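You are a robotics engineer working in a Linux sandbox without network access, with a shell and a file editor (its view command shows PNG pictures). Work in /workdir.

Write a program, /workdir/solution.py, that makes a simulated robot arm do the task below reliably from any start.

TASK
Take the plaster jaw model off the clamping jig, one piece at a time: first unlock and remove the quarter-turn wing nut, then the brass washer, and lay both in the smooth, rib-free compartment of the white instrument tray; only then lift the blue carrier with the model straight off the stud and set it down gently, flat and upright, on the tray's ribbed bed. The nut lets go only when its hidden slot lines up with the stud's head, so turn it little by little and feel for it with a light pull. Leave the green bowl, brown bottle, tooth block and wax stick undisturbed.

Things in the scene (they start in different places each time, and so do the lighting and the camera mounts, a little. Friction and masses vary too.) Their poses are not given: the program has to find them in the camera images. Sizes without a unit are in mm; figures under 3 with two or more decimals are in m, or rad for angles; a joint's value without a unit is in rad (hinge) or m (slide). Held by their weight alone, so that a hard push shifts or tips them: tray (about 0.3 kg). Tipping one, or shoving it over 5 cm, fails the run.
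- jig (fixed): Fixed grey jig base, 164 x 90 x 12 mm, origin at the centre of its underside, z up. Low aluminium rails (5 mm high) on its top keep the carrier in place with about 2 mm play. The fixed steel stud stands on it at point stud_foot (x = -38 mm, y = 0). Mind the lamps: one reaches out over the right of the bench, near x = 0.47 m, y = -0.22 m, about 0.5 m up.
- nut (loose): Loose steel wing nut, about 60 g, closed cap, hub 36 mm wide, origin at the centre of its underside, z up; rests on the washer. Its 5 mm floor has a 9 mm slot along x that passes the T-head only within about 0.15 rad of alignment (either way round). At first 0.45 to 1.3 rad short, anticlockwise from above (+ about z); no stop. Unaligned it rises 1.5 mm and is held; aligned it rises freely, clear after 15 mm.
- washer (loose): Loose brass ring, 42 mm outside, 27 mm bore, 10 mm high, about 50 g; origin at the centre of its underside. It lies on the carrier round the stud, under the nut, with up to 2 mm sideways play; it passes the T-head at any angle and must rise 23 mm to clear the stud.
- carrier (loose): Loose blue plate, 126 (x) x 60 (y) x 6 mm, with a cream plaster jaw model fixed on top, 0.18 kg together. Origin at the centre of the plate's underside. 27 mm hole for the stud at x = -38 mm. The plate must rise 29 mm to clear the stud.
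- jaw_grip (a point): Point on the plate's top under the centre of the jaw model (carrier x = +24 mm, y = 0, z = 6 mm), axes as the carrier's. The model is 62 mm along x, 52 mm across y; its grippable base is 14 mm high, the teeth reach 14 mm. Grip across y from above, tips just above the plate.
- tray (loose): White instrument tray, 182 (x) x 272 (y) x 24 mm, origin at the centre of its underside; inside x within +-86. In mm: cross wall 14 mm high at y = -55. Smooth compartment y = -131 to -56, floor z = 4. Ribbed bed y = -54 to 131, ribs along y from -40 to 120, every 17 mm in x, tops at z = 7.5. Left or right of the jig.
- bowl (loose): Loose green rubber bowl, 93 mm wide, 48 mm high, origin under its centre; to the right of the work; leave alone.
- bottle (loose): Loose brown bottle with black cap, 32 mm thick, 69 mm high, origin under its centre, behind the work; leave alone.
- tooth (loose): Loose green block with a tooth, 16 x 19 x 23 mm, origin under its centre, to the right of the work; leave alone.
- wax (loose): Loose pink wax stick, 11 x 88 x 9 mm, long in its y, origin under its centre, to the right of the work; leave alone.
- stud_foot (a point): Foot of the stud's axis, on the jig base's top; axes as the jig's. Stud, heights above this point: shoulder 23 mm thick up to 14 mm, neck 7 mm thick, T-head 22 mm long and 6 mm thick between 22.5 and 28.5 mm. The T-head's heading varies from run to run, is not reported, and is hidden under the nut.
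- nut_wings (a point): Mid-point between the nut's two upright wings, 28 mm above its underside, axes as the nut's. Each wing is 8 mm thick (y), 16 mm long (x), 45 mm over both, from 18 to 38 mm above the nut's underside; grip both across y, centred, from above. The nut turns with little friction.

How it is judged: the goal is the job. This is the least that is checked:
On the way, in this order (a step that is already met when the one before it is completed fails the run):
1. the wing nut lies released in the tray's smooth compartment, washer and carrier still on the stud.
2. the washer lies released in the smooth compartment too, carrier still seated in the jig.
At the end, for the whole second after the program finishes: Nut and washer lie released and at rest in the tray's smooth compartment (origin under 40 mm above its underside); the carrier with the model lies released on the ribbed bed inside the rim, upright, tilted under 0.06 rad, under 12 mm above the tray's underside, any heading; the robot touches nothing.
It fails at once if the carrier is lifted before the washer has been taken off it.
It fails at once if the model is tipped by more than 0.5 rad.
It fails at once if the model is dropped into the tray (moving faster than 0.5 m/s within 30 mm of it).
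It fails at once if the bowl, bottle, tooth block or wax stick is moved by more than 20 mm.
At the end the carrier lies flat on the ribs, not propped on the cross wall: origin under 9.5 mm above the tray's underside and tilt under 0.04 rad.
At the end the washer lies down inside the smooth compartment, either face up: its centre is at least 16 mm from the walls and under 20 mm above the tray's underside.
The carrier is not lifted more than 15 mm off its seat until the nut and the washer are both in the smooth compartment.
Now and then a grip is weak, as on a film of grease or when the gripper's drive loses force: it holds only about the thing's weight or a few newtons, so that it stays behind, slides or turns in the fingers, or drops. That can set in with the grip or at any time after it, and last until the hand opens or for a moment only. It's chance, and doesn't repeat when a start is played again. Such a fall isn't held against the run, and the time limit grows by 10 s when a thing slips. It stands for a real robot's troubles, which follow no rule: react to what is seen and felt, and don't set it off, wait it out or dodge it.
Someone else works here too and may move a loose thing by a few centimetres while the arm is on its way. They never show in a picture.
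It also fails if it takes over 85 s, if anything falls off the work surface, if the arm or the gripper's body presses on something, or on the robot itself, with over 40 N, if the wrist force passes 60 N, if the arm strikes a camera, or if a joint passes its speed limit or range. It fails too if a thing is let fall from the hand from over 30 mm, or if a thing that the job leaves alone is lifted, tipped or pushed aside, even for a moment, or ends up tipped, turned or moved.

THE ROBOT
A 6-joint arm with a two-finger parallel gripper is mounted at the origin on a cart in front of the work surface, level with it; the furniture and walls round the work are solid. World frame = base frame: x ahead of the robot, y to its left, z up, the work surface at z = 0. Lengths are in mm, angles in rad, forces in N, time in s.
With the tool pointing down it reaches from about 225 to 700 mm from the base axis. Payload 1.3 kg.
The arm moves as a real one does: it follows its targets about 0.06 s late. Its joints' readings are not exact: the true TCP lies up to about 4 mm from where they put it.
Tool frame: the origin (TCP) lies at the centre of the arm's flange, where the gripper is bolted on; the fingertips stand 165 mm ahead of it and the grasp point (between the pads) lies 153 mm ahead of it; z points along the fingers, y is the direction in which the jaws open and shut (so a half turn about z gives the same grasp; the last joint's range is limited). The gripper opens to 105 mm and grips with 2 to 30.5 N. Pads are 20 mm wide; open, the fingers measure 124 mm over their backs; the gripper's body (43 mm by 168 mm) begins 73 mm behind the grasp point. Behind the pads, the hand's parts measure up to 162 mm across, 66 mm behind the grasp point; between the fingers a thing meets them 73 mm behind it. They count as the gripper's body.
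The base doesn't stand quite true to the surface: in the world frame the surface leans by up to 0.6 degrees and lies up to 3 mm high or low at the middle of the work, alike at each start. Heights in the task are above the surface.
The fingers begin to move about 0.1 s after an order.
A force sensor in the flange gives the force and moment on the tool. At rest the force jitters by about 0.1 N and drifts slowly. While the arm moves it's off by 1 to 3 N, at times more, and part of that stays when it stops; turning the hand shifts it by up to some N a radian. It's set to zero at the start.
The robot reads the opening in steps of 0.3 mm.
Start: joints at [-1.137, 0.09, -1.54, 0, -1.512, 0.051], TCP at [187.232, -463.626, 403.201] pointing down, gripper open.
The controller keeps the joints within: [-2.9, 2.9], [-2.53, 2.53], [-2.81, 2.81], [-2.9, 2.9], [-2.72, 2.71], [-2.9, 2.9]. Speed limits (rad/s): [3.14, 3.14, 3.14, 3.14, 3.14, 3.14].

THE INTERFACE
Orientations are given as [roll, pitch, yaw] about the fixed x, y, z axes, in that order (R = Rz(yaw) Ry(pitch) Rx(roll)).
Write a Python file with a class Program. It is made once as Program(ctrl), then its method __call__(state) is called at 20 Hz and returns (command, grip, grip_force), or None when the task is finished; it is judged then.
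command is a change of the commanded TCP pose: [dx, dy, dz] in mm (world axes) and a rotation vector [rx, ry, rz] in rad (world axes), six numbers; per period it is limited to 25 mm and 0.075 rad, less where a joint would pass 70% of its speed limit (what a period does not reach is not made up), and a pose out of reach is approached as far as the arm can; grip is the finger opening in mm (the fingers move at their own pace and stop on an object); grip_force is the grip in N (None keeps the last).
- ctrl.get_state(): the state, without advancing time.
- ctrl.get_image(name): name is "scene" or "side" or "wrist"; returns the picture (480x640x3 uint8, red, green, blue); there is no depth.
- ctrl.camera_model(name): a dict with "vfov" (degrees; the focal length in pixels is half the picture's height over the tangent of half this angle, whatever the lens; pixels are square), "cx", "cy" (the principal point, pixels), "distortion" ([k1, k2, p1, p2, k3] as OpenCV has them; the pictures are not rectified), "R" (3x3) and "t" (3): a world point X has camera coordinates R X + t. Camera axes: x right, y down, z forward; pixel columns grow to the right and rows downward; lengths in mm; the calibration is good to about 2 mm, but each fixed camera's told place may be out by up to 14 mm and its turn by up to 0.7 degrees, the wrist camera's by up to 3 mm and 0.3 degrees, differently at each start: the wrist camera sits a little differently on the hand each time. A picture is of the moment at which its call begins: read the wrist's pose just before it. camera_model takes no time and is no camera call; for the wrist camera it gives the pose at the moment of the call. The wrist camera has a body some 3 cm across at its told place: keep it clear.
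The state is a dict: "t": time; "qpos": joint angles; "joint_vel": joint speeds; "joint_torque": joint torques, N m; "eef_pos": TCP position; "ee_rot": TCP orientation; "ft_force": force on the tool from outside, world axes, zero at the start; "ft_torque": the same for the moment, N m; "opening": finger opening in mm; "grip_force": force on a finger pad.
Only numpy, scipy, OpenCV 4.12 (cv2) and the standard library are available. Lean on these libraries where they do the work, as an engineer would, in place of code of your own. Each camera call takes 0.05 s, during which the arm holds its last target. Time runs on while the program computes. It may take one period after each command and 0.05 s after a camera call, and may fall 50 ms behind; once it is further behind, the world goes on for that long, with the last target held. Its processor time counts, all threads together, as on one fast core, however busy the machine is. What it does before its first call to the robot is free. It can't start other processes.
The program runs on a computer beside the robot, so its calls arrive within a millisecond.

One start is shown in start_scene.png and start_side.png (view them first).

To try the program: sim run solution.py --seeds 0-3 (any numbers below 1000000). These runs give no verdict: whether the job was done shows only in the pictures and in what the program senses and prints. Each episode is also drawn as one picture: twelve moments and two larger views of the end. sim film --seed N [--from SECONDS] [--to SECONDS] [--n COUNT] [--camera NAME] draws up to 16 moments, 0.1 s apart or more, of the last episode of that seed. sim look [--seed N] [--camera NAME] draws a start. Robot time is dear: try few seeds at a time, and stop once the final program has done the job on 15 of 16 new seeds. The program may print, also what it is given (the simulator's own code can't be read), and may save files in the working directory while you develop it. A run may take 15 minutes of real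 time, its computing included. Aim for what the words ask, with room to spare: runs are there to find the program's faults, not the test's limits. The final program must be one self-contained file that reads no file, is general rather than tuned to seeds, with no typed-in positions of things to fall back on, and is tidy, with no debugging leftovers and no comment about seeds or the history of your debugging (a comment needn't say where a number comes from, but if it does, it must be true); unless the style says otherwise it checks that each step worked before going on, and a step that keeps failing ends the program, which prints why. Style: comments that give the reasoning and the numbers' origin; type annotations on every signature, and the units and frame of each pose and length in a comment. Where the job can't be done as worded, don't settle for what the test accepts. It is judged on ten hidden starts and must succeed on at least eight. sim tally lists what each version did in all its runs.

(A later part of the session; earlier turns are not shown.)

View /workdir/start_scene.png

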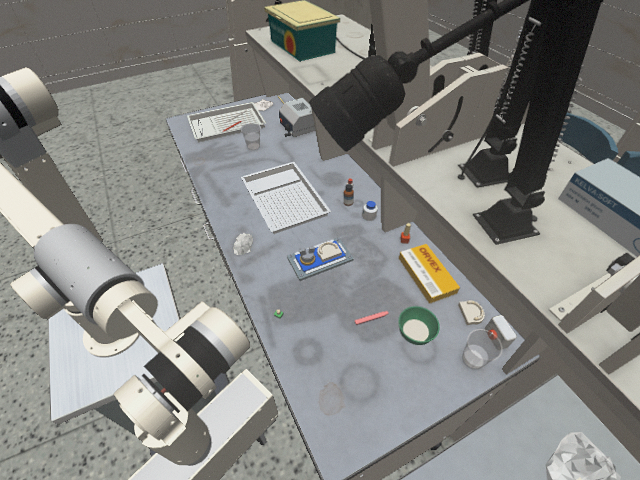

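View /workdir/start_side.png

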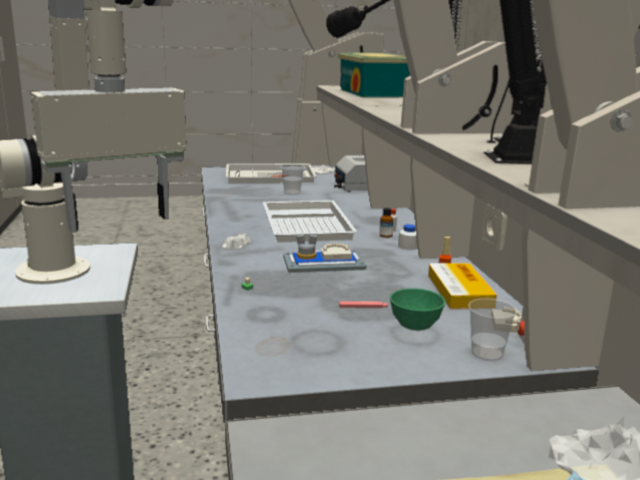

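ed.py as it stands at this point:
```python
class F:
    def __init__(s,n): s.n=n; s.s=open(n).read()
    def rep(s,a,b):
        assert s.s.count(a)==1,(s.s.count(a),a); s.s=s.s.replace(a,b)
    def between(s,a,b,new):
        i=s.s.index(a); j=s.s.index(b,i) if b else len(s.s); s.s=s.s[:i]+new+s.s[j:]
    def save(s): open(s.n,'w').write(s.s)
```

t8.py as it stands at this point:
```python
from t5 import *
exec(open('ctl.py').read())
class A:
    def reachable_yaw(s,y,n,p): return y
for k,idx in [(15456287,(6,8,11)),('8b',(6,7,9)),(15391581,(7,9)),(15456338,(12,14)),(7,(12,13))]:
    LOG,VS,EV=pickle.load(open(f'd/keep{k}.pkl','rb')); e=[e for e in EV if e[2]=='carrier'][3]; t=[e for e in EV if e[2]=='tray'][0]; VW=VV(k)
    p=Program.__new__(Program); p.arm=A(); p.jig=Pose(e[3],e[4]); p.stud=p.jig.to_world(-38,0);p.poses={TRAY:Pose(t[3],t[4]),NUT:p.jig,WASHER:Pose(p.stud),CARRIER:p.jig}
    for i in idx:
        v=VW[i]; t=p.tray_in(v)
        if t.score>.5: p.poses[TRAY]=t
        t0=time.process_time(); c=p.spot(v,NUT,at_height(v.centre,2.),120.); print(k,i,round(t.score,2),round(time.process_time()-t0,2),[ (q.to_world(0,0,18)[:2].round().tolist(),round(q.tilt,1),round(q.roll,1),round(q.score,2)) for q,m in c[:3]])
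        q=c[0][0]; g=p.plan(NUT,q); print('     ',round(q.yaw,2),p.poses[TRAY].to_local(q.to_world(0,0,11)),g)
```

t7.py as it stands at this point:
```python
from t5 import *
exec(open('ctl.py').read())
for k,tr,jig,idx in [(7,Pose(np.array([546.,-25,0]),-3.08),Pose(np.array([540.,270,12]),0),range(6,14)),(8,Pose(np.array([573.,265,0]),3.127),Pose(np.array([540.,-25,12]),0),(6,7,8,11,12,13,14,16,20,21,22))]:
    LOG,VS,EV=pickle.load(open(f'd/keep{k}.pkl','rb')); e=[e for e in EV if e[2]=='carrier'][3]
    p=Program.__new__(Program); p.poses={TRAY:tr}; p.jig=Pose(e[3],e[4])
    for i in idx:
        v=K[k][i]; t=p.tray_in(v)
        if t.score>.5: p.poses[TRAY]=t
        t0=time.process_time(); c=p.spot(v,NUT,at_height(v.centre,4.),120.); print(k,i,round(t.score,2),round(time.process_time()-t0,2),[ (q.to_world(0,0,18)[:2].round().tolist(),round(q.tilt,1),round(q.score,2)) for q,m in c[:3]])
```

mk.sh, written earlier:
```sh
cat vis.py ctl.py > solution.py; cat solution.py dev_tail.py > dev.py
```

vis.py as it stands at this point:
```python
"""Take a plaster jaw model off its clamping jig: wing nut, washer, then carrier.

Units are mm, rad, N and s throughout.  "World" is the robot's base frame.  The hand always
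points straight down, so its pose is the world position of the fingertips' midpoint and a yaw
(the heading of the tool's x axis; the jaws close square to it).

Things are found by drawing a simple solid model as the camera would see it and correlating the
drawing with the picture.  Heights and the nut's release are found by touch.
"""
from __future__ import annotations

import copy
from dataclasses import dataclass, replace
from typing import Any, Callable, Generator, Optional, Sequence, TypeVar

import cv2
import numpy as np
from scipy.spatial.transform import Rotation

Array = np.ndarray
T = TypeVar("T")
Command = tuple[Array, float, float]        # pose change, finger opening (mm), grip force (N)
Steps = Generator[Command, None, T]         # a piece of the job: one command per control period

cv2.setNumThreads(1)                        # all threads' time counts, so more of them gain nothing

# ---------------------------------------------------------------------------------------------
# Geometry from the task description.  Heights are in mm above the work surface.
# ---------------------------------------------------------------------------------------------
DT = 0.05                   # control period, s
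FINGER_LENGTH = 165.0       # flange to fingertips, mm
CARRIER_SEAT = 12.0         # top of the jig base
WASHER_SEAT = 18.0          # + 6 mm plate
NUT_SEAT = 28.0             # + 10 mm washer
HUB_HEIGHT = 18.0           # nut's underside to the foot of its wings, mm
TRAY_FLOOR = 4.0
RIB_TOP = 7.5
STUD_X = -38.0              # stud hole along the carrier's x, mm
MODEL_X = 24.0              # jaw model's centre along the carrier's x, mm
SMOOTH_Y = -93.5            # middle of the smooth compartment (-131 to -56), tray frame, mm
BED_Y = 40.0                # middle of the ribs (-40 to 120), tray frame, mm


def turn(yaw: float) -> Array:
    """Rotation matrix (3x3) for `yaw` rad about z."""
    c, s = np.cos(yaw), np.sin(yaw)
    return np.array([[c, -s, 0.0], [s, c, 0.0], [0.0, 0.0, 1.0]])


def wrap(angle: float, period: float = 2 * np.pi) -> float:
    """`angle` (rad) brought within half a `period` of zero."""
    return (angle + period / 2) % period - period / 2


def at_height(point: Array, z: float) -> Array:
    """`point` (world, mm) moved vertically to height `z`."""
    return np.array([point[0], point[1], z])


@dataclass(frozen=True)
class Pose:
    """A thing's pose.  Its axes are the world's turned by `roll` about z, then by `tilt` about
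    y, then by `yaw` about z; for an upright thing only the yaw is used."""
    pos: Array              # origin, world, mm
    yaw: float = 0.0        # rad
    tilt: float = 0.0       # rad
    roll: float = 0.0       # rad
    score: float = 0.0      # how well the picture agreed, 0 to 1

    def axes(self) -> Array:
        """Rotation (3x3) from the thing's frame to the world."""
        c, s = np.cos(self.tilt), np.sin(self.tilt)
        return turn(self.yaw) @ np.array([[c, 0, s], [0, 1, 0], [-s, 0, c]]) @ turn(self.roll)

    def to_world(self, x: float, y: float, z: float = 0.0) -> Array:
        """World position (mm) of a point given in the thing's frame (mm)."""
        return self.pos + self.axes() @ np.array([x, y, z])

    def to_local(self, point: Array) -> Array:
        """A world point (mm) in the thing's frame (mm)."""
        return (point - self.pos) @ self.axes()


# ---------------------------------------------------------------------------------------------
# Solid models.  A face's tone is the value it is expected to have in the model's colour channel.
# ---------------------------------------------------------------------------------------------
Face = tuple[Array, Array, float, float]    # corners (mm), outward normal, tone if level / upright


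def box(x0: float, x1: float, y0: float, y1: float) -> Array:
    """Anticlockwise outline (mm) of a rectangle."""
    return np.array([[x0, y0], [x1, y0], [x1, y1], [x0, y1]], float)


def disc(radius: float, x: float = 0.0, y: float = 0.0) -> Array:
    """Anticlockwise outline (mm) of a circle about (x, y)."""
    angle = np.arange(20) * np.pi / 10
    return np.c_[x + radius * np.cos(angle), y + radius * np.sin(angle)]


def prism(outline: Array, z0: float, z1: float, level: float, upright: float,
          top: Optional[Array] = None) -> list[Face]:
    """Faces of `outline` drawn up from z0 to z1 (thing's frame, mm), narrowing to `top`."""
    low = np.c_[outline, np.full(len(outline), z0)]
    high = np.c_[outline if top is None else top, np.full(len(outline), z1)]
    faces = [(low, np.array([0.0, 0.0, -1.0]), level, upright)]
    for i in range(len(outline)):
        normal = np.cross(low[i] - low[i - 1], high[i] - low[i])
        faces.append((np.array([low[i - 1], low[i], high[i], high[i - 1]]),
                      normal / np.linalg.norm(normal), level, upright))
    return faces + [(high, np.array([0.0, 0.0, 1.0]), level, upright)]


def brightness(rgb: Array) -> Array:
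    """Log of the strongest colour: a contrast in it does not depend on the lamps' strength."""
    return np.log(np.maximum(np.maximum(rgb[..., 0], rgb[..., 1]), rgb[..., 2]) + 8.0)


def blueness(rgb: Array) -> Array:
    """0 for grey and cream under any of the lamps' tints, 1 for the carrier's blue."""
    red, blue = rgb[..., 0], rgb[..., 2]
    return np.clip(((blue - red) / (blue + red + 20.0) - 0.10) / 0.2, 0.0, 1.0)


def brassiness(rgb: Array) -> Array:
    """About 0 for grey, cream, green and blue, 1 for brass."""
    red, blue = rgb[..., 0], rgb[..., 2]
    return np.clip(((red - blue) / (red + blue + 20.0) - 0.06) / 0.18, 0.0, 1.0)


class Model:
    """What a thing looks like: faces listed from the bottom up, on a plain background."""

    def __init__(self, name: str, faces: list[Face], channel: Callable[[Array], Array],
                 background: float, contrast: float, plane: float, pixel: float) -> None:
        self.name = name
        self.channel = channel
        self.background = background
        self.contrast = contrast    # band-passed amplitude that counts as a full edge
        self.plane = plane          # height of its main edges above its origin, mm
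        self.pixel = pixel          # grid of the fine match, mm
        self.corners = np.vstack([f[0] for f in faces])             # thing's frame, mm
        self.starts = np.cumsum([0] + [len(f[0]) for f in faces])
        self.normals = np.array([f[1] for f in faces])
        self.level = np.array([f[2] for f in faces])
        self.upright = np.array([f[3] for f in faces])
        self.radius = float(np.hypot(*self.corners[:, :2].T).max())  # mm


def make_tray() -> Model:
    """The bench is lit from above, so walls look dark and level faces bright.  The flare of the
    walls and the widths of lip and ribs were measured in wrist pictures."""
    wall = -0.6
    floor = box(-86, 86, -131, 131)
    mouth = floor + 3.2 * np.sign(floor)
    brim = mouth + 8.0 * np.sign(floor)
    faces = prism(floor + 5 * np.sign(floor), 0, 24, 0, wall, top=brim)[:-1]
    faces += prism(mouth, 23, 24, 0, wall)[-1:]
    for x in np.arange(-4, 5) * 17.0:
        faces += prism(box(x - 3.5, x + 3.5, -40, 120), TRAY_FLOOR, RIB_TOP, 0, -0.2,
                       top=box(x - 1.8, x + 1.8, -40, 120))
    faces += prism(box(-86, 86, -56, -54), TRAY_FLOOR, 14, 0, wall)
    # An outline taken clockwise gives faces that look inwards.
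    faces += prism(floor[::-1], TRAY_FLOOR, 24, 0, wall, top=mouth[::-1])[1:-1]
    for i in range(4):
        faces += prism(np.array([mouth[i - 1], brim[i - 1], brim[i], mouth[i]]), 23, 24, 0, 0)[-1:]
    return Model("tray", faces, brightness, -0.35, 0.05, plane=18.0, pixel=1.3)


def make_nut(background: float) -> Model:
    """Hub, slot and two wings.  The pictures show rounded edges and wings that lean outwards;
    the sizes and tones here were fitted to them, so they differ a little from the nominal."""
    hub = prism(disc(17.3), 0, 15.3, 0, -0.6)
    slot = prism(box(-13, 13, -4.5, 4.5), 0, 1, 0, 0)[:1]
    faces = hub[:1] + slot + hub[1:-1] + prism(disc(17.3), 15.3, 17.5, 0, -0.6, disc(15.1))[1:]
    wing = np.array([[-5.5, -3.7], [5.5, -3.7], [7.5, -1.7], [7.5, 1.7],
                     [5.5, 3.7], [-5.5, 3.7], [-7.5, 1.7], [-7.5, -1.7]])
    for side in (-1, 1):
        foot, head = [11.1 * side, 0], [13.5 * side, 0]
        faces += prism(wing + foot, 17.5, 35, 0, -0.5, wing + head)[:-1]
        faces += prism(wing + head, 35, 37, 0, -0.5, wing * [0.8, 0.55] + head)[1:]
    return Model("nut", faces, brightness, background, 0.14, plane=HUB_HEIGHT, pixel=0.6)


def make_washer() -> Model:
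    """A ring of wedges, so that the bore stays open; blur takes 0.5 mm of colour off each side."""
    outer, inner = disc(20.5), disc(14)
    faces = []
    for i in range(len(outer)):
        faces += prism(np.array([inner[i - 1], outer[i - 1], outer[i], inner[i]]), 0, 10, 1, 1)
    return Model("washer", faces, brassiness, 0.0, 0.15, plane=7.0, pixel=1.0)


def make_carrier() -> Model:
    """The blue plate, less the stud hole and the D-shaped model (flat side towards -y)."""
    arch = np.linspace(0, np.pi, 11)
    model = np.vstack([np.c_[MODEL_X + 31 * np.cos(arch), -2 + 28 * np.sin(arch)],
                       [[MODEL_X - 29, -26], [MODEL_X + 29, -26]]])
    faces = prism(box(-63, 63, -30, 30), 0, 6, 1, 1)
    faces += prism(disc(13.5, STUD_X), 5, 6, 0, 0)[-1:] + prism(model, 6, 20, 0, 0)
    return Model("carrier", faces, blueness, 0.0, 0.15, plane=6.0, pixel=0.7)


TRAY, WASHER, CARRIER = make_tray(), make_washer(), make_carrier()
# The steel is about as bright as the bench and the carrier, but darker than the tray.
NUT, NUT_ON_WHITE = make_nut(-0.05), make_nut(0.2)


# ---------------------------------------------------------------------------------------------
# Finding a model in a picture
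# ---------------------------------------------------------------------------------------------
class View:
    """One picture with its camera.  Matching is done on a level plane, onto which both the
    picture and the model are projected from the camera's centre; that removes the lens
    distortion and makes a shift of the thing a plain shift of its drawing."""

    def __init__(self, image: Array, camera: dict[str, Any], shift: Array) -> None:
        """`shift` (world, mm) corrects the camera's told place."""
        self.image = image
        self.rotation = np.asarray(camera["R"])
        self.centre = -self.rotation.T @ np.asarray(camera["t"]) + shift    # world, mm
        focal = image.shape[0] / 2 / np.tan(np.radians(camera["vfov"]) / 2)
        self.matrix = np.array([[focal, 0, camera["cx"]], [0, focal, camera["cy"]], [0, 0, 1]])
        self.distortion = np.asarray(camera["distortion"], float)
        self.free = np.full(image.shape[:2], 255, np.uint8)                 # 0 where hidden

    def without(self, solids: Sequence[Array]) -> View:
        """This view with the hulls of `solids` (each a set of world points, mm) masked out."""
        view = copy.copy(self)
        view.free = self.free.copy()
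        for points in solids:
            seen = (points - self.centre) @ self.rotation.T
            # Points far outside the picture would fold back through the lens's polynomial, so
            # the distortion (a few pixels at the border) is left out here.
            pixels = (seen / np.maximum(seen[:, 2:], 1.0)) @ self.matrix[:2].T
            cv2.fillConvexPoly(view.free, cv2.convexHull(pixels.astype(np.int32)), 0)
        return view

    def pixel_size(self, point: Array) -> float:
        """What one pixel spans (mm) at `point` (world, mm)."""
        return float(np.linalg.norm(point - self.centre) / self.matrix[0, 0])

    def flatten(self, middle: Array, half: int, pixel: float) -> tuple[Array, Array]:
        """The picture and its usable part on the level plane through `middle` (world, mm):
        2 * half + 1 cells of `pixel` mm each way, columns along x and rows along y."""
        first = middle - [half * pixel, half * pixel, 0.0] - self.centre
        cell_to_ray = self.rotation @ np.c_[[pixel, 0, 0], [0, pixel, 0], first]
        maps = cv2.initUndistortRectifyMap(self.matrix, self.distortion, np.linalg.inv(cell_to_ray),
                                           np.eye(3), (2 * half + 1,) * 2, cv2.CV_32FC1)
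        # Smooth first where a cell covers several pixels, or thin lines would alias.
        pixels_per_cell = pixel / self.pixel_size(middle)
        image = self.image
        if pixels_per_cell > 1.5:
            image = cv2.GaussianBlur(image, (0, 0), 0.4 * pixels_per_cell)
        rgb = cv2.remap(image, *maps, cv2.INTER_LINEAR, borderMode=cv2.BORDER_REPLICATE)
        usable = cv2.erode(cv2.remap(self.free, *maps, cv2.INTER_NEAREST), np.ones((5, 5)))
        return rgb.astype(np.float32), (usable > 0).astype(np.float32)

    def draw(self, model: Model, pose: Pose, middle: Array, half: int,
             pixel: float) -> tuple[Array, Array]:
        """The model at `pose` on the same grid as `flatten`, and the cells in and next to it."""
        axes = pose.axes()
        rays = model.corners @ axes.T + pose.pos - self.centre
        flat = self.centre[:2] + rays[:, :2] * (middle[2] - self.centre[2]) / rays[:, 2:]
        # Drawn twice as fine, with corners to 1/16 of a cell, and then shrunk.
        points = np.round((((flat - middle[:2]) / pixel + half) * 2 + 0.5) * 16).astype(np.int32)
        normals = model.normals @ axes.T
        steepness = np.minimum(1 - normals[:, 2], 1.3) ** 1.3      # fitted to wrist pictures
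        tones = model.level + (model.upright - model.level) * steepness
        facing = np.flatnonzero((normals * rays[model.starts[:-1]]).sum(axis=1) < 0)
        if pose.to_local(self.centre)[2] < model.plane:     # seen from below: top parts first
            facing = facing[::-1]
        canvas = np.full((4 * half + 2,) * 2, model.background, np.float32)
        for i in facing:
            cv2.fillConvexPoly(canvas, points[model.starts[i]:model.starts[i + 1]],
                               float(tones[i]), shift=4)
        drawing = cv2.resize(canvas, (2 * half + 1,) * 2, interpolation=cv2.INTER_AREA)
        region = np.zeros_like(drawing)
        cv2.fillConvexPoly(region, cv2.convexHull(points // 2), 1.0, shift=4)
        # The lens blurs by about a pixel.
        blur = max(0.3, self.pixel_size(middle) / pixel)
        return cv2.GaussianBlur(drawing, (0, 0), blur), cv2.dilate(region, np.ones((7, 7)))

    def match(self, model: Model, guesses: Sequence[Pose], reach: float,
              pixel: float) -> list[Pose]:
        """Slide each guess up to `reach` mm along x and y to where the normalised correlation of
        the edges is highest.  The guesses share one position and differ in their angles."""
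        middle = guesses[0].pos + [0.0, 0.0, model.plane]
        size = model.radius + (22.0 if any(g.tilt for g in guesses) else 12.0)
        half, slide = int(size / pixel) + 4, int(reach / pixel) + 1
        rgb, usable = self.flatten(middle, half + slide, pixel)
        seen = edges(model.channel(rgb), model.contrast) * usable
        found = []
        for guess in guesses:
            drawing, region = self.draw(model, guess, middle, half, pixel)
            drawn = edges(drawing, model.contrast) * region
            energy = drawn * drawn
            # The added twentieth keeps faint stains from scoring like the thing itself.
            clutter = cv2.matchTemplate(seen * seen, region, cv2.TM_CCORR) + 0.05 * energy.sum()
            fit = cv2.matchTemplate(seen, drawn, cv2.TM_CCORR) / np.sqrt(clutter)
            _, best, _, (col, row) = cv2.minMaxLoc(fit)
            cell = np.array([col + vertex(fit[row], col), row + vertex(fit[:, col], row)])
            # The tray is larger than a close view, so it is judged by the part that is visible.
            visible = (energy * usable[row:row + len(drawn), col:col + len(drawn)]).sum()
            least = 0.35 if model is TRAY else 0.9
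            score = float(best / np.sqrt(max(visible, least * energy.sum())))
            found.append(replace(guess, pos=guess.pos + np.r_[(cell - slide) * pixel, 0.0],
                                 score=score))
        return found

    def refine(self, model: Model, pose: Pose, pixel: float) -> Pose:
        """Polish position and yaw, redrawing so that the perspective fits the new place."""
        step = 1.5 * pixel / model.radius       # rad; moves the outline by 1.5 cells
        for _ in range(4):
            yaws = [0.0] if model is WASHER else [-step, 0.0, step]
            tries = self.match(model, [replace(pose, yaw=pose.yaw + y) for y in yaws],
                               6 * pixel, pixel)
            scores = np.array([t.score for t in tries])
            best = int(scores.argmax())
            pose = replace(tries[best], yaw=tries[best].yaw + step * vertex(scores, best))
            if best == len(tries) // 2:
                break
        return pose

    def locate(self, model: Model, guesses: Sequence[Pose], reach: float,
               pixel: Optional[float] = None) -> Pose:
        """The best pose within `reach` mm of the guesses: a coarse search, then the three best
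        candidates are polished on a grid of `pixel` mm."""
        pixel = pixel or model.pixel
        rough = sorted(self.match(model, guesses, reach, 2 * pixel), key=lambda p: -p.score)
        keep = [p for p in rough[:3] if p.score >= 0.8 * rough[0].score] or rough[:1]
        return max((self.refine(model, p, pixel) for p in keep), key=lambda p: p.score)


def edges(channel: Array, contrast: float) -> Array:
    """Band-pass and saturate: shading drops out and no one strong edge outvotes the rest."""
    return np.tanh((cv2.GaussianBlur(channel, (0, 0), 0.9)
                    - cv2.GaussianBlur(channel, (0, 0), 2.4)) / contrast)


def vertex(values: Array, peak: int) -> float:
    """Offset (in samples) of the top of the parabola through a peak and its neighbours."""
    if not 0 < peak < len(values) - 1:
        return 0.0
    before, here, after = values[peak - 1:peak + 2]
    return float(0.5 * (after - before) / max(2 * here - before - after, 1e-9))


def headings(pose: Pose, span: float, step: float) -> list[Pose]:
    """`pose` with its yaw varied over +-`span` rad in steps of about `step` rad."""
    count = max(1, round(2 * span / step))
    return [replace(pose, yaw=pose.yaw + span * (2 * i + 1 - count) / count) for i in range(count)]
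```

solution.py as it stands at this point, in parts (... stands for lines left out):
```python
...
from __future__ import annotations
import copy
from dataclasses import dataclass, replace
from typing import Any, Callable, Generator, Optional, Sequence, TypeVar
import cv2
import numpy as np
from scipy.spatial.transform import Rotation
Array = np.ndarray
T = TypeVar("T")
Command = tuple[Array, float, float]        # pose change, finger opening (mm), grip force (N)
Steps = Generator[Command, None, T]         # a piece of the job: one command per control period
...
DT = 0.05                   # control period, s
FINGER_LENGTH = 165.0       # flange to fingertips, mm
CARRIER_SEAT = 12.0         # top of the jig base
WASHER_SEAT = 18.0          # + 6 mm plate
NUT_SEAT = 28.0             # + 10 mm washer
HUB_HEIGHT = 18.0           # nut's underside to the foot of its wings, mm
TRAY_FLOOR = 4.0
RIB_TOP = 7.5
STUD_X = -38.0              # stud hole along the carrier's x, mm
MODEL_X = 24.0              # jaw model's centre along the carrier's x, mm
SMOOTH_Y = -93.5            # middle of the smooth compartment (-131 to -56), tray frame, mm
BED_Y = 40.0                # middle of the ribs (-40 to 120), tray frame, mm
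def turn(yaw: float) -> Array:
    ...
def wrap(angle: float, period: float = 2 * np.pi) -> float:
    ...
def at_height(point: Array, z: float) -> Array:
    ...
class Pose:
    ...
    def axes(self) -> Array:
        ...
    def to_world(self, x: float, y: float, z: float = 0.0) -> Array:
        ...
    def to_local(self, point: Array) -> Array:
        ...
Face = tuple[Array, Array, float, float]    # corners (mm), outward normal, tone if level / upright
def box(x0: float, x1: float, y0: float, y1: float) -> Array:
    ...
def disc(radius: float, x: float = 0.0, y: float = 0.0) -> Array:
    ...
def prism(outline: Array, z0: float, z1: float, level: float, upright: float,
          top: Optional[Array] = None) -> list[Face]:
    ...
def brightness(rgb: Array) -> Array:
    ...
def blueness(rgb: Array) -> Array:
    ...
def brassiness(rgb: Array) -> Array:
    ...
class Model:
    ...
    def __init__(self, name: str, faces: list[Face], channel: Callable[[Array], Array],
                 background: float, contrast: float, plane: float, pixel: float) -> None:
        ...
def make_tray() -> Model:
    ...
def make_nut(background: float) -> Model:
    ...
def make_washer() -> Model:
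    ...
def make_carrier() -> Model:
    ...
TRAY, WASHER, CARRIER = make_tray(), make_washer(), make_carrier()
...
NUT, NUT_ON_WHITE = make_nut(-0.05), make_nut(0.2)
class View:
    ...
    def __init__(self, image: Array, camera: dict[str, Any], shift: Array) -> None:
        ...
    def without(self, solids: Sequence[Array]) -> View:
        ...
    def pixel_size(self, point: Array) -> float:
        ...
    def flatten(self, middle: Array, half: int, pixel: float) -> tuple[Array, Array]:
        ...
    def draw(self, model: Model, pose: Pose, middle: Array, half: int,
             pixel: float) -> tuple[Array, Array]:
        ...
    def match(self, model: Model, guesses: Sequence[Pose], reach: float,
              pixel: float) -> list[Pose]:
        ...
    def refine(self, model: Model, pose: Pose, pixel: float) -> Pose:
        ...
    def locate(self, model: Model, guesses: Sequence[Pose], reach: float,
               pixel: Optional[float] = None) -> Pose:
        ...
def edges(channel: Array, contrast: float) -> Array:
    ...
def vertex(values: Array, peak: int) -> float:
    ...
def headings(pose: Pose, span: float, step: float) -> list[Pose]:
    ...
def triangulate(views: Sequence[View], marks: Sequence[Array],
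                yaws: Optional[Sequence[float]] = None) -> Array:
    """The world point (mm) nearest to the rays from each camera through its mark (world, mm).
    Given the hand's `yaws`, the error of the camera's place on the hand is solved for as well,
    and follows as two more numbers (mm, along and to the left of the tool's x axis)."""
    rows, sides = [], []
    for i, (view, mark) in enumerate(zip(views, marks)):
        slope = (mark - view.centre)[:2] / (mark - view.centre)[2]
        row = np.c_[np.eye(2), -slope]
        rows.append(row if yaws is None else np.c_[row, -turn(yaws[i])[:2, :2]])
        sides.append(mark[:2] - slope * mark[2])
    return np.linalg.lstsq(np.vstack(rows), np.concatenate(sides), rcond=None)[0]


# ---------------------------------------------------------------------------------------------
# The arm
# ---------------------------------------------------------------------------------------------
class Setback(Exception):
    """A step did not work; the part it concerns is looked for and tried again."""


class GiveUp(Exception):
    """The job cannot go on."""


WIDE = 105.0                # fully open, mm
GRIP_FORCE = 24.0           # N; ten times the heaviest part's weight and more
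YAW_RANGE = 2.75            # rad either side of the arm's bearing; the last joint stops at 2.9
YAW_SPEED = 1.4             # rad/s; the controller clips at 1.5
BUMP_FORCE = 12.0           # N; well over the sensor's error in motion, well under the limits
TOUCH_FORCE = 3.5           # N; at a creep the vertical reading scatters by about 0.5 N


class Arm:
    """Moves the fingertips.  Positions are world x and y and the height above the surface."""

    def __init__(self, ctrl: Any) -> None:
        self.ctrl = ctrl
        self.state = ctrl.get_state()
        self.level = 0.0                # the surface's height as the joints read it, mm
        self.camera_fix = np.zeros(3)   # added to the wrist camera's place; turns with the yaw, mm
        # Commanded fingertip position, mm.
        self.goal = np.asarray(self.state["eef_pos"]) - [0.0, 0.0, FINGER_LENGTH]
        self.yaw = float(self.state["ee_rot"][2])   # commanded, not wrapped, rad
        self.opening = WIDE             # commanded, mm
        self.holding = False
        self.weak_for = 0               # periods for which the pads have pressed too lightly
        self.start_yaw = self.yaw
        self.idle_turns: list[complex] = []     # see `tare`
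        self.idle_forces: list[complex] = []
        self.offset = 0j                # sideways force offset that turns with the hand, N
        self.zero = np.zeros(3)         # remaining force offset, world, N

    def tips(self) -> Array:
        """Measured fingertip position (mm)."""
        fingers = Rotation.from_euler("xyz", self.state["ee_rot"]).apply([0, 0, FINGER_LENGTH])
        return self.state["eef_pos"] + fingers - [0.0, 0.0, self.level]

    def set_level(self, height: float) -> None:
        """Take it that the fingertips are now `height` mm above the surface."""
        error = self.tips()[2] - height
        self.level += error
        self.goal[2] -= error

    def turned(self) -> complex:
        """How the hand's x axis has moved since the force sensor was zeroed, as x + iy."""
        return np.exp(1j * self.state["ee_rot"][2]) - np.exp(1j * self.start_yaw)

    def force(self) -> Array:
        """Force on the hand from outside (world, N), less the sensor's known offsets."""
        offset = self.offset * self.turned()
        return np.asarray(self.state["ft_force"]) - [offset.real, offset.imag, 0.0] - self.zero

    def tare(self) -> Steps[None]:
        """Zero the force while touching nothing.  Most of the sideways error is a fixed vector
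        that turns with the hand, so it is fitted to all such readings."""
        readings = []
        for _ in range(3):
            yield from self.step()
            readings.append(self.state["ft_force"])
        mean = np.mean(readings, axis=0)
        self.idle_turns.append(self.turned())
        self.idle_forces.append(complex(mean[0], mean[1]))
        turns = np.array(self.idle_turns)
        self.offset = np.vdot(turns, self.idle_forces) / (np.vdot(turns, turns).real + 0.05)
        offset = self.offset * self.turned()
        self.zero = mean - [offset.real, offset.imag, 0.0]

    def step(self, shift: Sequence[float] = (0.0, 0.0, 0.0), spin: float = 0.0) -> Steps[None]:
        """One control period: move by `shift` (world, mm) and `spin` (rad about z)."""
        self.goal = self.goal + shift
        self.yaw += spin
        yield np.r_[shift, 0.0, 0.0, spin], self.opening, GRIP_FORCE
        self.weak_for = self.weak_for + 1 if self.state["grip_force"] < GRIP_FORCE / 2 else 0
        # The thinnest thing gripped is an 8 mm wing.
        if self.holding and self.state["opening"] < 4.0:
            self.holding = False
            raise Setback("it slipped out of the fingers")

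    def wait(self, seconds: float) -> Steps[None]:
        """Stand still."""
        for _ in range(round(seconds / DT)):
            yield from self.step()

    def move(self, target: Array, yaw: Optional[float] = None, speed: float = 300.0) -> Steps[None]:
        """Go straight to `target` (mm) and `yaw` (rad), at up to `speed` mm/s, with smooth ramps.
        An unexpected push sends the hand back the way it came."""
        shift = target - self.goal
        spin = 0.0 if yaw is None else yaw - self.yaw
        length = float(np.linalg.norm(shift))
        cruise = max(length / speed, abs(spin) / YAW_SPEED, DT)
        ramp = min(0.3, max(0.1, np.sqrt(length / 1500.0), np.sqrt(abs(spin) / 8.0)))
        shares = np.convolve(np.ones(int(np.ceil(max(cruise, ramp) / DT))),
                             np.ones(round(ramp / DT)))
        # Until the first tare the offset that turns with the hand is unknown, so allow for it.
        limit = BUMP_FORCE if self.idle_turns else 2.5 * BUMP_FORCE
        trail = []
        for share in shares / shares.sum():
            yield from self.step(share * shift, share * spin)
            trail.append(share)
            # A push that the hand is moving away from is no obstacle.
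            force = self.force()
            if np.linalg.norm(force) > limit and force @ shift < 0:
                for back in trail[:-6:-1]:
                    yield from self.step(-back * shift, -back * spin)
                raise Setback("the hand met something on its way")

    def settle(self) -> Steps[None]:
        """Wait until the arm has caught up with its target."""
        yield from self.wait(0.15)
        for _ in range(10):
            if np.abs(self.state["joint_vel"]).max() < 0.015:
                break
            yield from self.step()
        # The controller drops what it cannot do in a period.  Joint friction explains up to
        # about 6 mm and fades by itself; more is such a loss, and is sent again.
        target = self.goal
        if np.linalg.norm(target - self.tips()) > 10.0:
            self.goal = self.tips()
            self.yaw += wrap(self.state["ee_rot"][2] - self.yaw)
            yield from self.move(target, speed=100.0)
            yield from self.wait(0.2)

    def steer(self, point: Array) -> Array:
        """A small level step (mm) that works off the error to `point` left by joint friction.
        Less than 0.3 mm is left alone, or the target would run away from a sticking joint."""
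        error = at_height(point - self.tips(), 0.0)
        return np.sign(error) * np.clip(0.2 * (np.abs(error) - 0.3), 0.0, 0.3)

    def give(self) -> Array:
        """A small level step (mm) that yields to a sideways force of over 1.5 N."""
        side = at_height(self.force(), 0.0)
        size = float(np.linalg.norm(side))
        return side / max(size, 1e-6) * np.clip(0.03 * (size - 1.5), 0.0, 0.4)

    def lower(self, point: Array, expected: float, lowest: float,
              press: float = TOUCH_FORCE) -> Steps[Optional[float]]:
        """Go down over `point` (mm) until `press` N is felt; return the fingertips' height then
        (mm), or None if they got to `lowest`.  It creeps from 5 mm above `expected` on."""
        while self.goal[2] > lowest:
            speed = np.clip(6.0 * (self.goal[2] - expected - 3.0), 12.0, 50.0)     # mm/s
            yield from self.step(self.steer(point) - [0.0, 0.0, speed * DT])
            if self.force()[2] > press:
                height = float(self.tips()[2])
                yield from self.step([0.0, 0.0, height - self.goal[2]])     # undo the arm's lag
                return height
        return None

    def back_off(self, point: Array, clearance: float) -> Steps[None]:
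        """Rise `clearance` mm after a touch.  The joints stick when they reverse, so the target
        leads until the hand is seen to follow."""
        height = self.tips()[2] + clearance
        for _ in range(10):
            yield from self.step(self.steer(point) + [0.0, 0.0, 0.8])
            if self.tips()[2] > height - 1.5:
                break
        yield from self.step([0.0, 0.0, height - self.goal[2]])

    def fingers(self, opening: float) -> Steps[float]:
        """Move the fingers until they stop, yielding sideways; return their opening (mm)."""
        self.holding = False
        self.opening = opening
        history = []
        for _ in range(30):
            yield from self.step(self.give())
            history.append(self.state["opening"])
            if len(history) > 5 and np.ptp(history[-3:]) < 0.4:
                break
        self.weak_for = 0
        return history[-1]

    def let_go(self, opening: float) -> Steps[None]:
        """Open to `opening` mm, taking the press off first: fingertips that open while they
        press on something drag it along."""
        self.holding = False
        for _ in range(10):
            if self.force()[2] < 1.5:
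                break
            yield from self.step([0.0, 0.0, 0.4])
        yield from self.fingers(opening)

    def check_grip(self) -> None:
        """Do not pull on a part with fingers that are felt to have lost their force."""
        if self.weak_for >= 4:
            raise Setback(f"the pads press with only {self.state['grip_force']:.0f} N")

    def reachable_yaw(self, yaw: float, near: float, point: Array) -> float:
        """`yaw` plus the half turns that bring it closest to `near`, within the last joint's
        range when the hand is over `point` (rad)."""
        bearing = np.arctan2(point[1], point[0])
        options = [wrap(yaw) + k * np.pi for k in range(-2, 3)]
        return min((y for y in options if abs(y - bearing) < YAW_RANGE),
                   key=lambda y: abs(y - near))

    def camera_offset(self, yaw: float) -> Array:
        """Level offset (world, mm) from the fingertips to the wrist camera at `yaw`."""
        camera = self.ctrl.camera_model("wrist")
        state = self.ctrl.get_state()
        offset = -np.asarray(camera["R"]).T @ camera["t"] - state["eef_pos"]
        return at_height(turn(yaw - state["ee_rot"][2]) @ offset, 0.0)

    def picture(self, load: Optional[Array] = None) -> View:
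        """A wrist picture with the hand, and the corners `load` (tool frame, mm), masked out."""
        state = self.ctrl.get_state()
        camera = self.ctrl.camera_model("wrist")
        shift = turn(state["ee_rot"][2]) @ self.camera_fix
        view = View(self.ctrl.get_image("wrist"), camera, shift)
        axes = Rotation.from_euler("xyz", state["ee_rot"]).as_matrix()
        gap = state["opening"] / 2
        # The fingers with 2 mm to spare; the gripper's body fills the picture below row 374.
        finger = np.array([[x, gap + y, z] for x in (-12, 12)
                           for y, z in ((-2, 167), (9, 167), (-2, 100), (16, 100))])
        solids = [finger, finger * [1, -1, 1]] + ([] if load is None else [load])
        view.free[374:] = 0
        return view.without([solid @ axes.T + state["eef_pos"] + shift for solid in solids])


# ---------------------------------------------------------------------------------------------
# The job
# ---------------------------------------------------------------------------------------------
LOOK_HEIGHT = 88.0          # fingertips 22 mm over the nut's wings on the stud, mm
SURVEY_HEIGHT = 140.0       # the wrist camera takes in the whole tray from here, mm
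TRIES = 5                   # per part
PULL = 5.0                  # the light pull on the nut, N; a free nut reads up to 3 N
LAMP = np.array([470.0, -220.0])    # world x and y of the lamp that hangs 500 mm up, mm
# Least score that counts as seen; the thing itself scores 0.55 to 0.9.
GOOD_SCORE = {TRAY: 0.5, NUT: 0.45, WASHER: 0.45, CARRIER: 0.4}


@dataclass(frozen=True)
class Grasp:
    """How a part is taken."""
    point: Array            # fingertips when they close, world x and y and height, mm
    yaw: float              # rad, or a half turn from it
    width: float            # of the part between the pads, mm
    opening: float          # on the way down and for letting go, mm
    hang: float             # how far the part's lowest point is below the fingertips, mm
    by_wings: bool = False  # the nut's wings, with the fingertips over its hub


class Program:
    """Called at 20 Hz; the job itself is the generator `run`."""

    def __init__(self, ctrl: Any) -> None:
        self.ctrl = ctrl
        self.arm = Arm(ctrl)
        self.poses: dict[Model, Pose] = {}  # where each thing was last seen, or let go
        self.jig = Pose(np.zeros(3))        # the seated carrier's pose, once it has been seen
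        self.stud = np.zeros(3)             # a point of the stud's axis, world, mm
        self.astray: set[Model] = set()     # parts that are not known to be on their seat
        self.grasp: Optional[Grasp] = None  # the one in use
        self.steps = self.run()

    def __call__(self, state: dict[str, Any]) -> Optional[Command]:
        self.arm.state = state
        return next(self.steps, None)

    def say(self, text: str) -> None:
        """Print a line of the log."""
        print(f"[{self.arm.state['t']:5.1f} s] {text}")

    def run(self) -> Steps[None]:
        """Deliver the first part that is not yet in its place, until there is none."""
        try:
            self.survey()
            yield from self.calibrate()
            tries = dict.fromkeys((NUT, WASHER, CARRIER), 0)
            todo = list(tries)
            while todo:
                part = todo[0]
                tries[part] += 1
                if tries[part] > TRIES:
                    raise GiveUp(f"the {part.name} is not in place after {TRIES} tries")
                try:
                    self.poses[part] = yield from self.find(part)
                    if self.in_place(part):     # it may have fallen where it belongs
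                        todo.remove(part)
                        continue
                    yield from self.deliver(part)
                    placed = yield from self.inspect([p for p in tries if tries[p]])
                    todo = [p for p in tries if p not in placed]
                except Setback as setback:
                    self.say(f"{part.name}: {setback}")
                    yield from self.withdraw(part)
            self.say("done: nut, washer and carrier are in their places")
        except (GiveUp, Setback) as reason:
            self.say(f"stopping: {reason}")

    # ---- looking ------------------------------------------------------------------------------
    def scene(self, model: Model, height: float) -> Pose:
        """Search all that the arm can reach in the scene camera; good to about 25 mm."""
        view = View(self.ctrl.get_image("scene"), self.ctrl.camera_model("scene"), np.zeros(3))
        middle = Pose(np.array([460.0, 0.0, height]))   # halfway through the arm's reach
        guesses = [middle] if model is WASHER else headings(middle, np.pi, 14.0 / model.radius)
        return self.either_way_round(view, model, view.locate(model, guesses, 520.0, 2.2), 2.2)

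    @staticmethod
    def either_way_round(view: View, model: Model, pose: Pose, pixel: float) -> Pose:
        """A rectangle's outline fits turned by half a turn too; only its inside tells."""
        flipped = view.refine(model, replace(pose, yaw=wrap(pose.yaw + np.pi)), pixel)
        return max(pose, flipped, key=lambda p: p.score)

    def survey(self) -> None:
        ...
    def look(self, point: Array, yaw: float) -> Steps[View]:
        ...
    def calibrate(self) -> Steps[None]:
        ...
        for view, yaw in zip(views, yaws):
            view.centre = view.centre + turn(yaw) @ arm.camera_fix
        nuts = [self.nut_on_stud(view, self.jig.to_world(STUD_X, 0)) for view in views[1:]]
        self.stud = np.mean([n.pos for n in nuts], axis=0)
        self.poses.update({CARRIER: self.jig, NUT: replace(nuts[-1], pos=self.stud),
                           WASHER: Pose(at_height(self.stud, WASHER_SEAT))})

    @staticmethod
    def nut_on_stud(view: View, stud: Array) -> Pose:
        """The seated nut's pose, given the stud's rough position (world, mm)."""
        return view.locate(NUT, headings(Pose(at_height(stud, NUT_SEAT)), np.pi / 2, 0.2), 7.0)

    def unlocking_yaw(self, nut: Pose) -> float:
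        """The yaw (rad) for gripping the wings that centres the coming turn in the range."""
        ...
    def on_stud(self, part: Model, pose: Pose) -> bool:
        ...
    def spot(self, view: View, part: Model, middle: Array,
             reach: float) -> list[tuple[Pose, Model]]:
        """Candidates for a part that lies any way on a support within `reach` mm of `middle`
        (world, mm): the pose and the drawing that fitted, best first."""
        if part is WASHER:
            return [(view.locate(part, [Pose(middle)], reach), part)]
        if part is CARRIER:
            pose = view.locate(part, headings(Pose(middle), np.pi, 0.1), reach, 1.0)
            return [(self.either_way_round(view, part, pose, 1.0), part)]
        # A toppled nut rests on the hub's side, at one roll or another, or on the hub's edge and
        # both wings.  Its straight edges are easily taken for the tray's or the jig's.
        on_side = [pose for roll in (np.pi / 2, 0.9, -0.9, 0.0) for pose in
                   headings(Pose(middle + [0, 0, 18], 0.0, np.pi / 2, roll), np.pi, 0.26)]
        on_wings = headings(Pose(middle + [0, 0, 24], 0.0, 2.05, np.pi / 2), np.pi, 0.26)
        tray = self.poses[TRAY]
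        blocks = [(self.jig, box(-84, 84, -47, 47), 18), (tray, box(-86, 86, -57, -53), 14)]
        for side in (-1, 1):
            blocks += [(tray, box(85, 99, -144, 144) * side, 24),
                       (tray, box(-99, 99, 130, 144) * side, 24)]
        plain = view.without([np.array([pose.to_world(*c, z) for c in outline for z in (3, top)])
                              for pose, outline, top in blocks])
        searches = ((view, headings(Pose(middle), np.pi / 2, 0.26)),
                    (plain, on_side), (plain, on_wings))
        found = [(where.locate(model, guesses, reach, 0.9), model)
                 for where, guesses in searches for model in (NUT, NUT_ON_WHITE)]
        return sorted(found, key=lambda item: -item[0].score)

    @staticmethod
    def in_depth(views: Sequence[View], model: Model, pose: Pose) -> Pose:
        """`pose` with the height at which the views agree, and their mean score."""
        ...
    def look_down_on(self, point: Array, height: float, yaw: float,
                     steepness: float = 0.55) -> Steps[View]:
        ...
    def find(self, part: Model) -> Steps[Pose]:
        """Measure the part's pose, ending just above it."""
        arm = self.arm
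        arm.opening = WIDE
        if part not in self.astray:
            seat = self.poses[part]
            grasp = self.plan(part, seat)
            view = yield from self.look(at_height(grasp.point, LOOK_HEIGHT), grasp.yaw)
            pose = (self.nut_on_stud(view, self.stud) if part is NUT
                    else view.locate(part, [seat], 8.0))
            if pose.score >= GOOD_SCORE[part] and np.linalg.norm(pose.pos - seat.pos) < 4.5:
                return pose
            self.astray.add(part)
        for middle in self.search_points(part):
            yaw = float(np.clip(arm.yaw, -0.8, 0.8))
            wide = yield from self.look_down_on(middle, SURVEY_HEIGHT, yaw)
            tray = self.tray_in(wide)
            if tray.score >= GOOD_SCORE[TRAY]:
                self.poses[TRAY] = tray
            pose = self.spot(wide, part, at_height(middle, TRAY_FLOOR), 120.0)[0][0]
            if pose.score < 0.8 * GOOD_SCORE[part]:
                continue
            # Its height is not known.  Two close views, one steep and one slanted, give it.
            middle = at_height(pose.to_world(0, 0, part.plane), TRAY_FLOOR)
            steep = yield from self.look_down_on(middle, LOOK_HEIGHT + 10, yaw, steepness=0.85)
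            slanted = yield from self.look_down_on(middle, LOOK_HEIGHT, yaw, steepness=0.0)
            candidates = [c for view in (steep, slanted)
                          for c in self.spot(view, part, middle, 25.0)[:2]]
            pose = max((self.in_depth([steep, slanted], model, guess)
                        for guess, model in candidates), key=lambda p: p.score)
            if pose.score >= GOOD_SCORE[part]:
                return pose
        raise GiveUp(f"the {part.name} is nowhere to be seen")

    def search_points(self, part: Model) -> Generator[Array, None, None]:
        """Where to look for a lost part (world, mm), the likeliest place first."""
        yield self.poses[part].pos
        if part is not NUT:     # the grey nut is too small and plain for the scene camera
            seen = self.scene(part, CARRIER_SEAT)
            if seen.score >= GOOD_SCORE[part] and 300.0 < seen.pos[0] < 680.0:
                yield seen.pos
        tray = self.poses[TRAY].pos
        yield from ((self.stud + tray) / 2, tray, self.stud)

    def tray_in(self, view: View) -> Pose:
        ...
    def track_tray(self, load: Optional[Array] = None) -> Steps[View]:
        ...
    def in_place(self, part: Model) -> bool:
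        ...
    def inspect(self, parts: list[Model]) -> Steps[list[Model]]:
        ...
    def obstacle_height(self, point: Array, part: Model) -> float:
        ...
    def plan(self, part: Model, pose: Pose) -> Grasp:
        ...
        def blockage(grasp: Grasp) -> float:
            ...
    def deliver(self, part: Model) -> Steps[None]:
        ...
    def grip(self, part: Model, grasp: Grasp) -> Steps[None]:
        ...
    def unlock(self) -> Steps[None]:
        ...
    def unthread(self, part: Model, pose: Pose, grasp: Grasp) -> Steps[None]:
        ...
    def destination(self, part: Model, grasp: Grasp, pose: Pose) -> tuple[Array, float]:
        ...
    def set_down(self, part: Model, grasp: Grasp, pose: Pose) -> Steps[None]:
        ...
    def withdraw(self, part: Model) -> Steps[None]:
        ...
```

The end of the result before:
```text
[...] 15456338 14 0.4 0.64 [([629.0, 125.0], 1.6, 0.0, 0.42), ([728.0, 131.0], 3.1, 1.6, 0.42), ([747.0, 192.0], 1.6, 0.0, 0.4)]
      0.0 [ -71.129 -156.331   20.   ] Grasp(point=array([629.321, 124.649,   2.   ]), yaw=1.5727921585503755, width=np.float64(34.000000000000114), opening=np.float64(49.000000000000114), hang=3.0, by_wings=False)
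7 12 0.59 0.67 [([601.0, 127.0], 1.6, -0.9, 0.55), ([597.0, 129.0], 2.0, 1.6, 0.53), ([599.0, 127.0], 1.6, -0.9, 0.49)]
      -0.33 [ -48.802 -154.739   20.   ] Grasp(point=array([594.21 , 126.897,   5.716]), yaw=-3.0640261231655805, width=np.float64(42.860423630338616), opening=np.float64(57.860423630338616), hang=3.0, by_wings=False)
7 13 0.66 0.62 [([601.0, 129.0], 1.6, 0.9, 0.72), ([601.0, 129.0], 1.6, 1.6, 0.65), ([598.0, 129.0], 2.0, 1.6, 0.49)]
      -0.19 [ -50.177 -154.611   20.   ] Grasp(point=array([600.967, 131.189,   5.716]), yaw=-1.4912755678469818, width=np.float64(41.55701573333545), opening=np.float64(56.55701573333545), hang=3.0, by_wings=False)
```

```bash
cd /workdir; python3 - <<'E'
from ed import F
f=F('ctl.py')
f.between("        # A toppled nut rests on","    @staticmethod\n    def in_depth",'''        # A toppled nut rests on the hub's side, at one roll or another, or on the hub's edge and
        # both wings.  Its straight edges are easily taken for the tray's or the jig's, so those
        # are masked: all of the tray when looking on the bench, its walls when looking inside.
        upright = headings(Pose(middle), np.pi / 2, 0.26)
        on_side = [pose for roll in (np.pi / 2, 0.9, -0.9, 0.0) for pose in
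                   headings(Pose(middle + [0, 0, 18], 0.0, np.pi / 2, roll), np.pi, 0.26)]
        on_wings = headings(Pose(middle + [0, 0, 24], 0.0, 2.05, np.pi / 2), np.pi, 0.26)
        tray = self.poses[TRAY]
        jig = self.jig.block(box(-84, 84, -47, 47), 6.0, -10.0)
        walls = [tray.block(outline * side, 24.0) for side in (-1, 1)
                 for outline in (box(85, 99, -144, 144), box(-99, 99, 130, 144))]
        bench = view.without([jig, tray.block(box(-99, 99, -144, 144), 24.0)])
        inside = view.without([jig, tray.block(box(-86, 86, -57, -53), 14.0)] + walls)
        searches = [(view, NUT, upright), (bench, NUT, on_side), (bench, NUT, on_wings),
                    (view, NUT_ON_WHITE, upright), (inside, NUT_ON_WHITE, on_side),
                    (inside, NUT_ON_WHITE, on_wings)]
        found = [(where.locate(model, guesses, reach, 0.9), model)
                 for where, model, guesses in searches]
        return sorted(found, key=lambda item: (item[0].pos[0] > BACK_LIMIT, -item[0].score))

''')
f.rep('''        if pose.tilt == np.pi:      # standing on its wings is not lying down
            return False
''','')
f.rep('''        if pose.tilt == np.pi:
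            yield from self.lay_over(pose)
            raise Setback("it stood on its wings and has been laid over")
''','')
f.between("    def lay_over(","    def grip(","")
f.rep("# Least score","BACK_LIMIT = 675.0          # world x (mm) behind which the hand would meet the shelf or a bottle\n# Least score")
f.rep("            if pose.score < 0.8 * GOOD_SCORE[part]:","            if pose.score < 0.75 * GOOD_SCORE[part] or pose.pos[0] > BACK_LIMIT:")
f.rep("300.0 < seen.pos[0] < 680.0","300.0 < seen.pos[0] < BACK_LIMIT")
f.save()
f=F('vis.py')
f.rep('''    def to_local(''','''    def block(self, outline: Array, top: float, bottom: float = 3.0) -> Array:
        """World corners (mm) of `outline` between two heights, all in the thing's frame (mm)."""
        return np.array([self.to_world(x, y, z) for x, y in outline for z in (bottom, top)])

    def to_local(''')
f.save()
E
python3 t8.py | grep -v Grasp; python3 t7.py; sh mk.sh; . ./fn.sh; drop "(70,0,0)" 8; drop "(100,100,230)" 11-12
```

```text
15456287 6 0.6 0.48 [([575.0, 165.0], 1.6, 0.0, 0.39), ([535.0, 61.0], 2.0, 1.6, 0.37), ([539.0, 69.0], 1.6, 1.6, 0.32)]
15456287 8 0.38 0.53 [([563.0, 166.0], 1.6, 0.0, 0.36), ([522.0, 55.0], 0.0, 0.0, 0.32), ([518.0, 53.0], 1.6, 0.0, 0.25)]
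15456287 11 0.6 0.48 [([521.0, 55.0], 1.6, -0.9, 0.45), ([522.0, 55.0], 1.6, -0.9, 0.41), ([534.0, 61.0], 2.0, 1.6, 0.33)]
8b 6 0.83 0.43 [([583.0, 79.0], 1.6, 0.0, 0.62), ([564.0, 85.0], 2.0, 1.6, 0.45), ([588.0, 97.0], 1.6, 0.0, 0.44)]
8b 7 0.82 0.44 [([583.0, 78.0], 1.6, 0.0, 0.69), ([584.0, 78.0], 1.6, 0.0, 0.57), ([564.0, 86.0], 2.0, 1.6, 0.46)]
8b 9 0.77 0.51 [([734.0, 127.0], 2.0, 1.6, 0.49), ([740.0, 132.0], 0.0, 0.0, 0.47), ([734.0, 127.0], 2.0, 1.6, 0.46)]
15391581 7 0.79 0.47 [([609.0, 109.0], 2.0, 1.6, 0.63), ([601.0, 110.0], 0.0, 0.0, 0.42), ([657.0, 150.0], 0.0, 0.0, 0.41)]
15391581 9 0.67 0.48 [([591.0, 112.0], 1.6, 0.0, 0.38), ([594.0, 111.0], 0.0, 0.0, 0.37), ([601.0, 115.0], 2.0, 1.6, 0.29)]
15456338 12 0.87 0.46 [([627.0, 125.0], 2.0, 1.6, 0.6), ([620.0, 125.0], 0.0, 0.0, 0.41), ([716.0, 145.0], 1.6, 0.0, 0.43)]
15456338 14 0.4 0.5 [([629.0, 125.0], 1.6, 0.0, 0.42), ([614.0, 123.0], 0.0, 0.0, 0.35), ([747.0, 192.0], 1.6, 0.0, 0.4)]
7 12 0.59 0.47 [([601.0, 127.0], 1.6, -0.9, 0.55), ([597.0, 129.0], 2.0, 1.6, 0.53), ([599.0, 127.0], 1.6, -0.9, 0.49)]
7 13 0.66 0.48 [([601.0, 129.0], 1.6, 0.9, 0.72), ([601.0, 129.0], 1.6, 1.6, 0.65), ([598.0, 129.0], 2.0, 1.6, 0.49)]
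7 6 0.86 0.46 [([601.0, 128.0], 1.6, 0.59), ([600.0, 129.0], 1.6, 0.48), ([634.0, 95.0], 0.0, 0.42)]
7 7 0.84 0.44 [([599.0, 148.0], 1.6, 0.42), ([599.0, 131.0], 2.0, 0.37), ([599.0, 132.0], 2.0, 0.34)]
7 8 0.87 0.48 [([629.0, -1.0], 1.6, 0.36), ([465.0, 17.0], 0.0, 0.3), ([668.0, 57.0], 0.0, 0.29)]
7 9 0.85 0.47 [([503.0, 101.0], 0.0, 0.37), ([591.0, 137.0], 0.0, 0.32), ([630.0, 0.0], 1.6, 0.31)]
7 10 0.88 0.5 [([602.0, 134.0], 2.0, 0.35), ([598.0, 150.0], 1.6, 0.35), ([603.0, 147.0], 0.0, 0.35)]
7 11 0.41 0.47 [([505.0, 277.0], 0.0, 0.29), ([595.0, 128.0], 1.6, 0.25), ([610.0, 139.0], 2.0, 0.24)]
7 12 0.59 0.49 [([601.0, 128.0], 1.6, 0.56), ([598.0, 130.0], 2.0, 0.53), ([584.0, 132.0], 1.6, 0.51)]
7 13 0.66 0.51 [([601.0, 130.0], 1.6, 0.7), ([601.0, 130.0], 1.6, 0.64), ([598.0, 129.0], 2.0, 0.48)]
8 6 0.84 0.48 [([620.0, 79.0], 2.0, 0.75), ([620.0, 80.0], 2.0, 0.59), ([614.0, 74.0], 0.0, 0.51)]
8 7 0.56 0.49 [([622.0, 78.0], 2.0, 0.76), ([624.0, 78.0], 1.6, 0.53), ([626.0, 80.0], 1.6, 0.47)]
8 8 0.73 0.45 [([621.0, 78.0], 2.0, 0.74), ([621.0, 79.0], 2.0, 0.56), ([614.0, 75.0], 0.0, 0.37)]
8 11 0.88 0.48 [([615.0, 352.0], 2.0, 0.9), ([616.0, 353.0], 1.6, 0.59), ([524.0, 398.0], 0.0, 0.38)]
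8 12 0.85 0.45 [([615.0, 353.0], 2.0, 0.74), ([618.0, 359.0], 0.0, 0.59), ([612.0, 354.0], 1.6, 0.46)]
8 13 0.81 0.48 [([618.0, 352.0], 2.0, 0.86), ([618.0, 354.0], 1.6, 0.5), ([613.0, 359.0], 0.0, 0.48)]
8 14 0.85 0.48 [([616.0, 352.0], 2.0, 0.88), ([617.0, 354.0], 1.6, 0.57), ([569.0, 398.0], 0.0, 0.37)]
8 16 0.84 0.52 [([614.0, 350.0], 2.0, 0.91), ([614.0, 346.0], 1.6, 0.54), ([528.0, 179.0], 0.0, 0.39)]
8 20 0.86 0.45 [([619.0, 349.0], 2.0, 0.89), ([618.0, 350.0], 1.6, 0.6), ([524.0, 400.0], 0.0, 0.37)]
8 21 0.83 0.36 [([622.0, 357.0], 0.0, 0.52), ([620.0, 371.0], 1.6, 0.41), ([532.0, 360.0], 2.0, 0.32)]
8 22 0.83 0.47 [([621.0, 357.0], 0.0, 0.46), ([618.0, 354.0], 1.6, 0.42), ([493.0, 386.0], 0.0, 0.39)]
seed 8: ran (61.86 s, 4.61 s of it while the program computed)
  peaks (forces smoothed over 0.04 s; joint_speed as a share of its limit): {'wrist_N': 6.19, 'joint_speed': 0.52}; upsets: ['tray was moved 16 mm at 15.2 s']
  printed:
    [ 14.2 s] the nut came up after a turn of 1.06 rad
    [ 15.0 s] TEST drop 0 at [528.  41.  78.]
    [ 15.4 s] nut: it slipped out of the fingers
    [ 59.7 s] done: nut, washer and carrier are in their places
    log 15623465 fix [ 1.7 -0.6  0.2] level 0.1 stud [504.3 -30.2]
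    tray [572. 265.] 3.13 {'nut': ([-60.3, -92.6], 0.71), 'washer': ([41.3, -90.2], 0.72), 'carrier': ([-0.0, 41.2], 0.74)}
seed 8 drawn, picture: /workdir/pics/film_21_8.png
1 run
seed 11: ran (70.38 s, 3.88 s of it while the program computed)
  peaks (forces smoothed over 0.04 s; joint_speed as a share of its limit): {'wrist_N': 6.09, 'joint_speed': 0.52}
  printed:
    [  9.4 s] nut: the pads press with only 6 N
    [ 18.1 s] the nut came up after a turn of 0.90 rad
    [ 19.1 s] TEST drop 0 at [518.  78.  78.]
    [ 19.5 s] nut: it slipped out of the fingers
    [ 40.3 s] TEST drop 1 at [500.  80.  63.]
    [ 40.8 s] washer: it slipped out of the fingers
    [ 65.0 s] TEST drop 2 at [557. 191.  65.]
    [ 65.7 s] carrier: it slipped out of the fingers
    [ 68.7 s] done: nut, washer and carrier are in their places
    log 15707006 fix [ 3.   1.2 -0.4] level 0.1 stud [497.6 -27.6]
    tray [534. 267.] 3.08 {'nut': ([-39.9, -93.9], 0.85), 'washer': ([40.1, -92.3], 0.81), 'carrier': ([-1.1, 39.8], 0.85)}
seed 12: ran (63.73 s, 4.73 s of it while the program computed)
  peaks (forces smoothed over 0.04 s; joint_speed as a share of its limit): {'wrist_N': 6.53, 'joint_speed': 0.46}
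  printed:
    [ 14.2 s] the nut came up after a turn of 1.02 rad
    [ 15.3 s] TEST drop 0 at [546. 162.  82.]
    [ 15.7 s] nut: it slipped out of the fingers
    [ 37.3 s] TEST drop 1 at [508. 154.  61.]
    [ 37.9 s] washer: it slipped out of the fingers
    [ 58.5 s] TEST drop 2 at [562.   8.  66.]
    [ 59.1 s] carrier: it slipped out of the fingers
    [ 61.9 s] done: nut, washer and carrier are in their places
    log 15707019 fix [ 0.1 -0.5 -0.6] level -2.1 stud [505.2 254.9]
    tray [539. -25.] 3.07 {'nut': ([-42.0, -108.5], 0.82), 'washer': ([40.9, -93.5], 0.86), 'carrier': ([0.6, 5.0], 0.89)}
seed 11 drawn, picture: /workdir/pics/film_23_11.png
seed 12 drawn, picture: /workdir/pics/film_23_12.png
2 run
```

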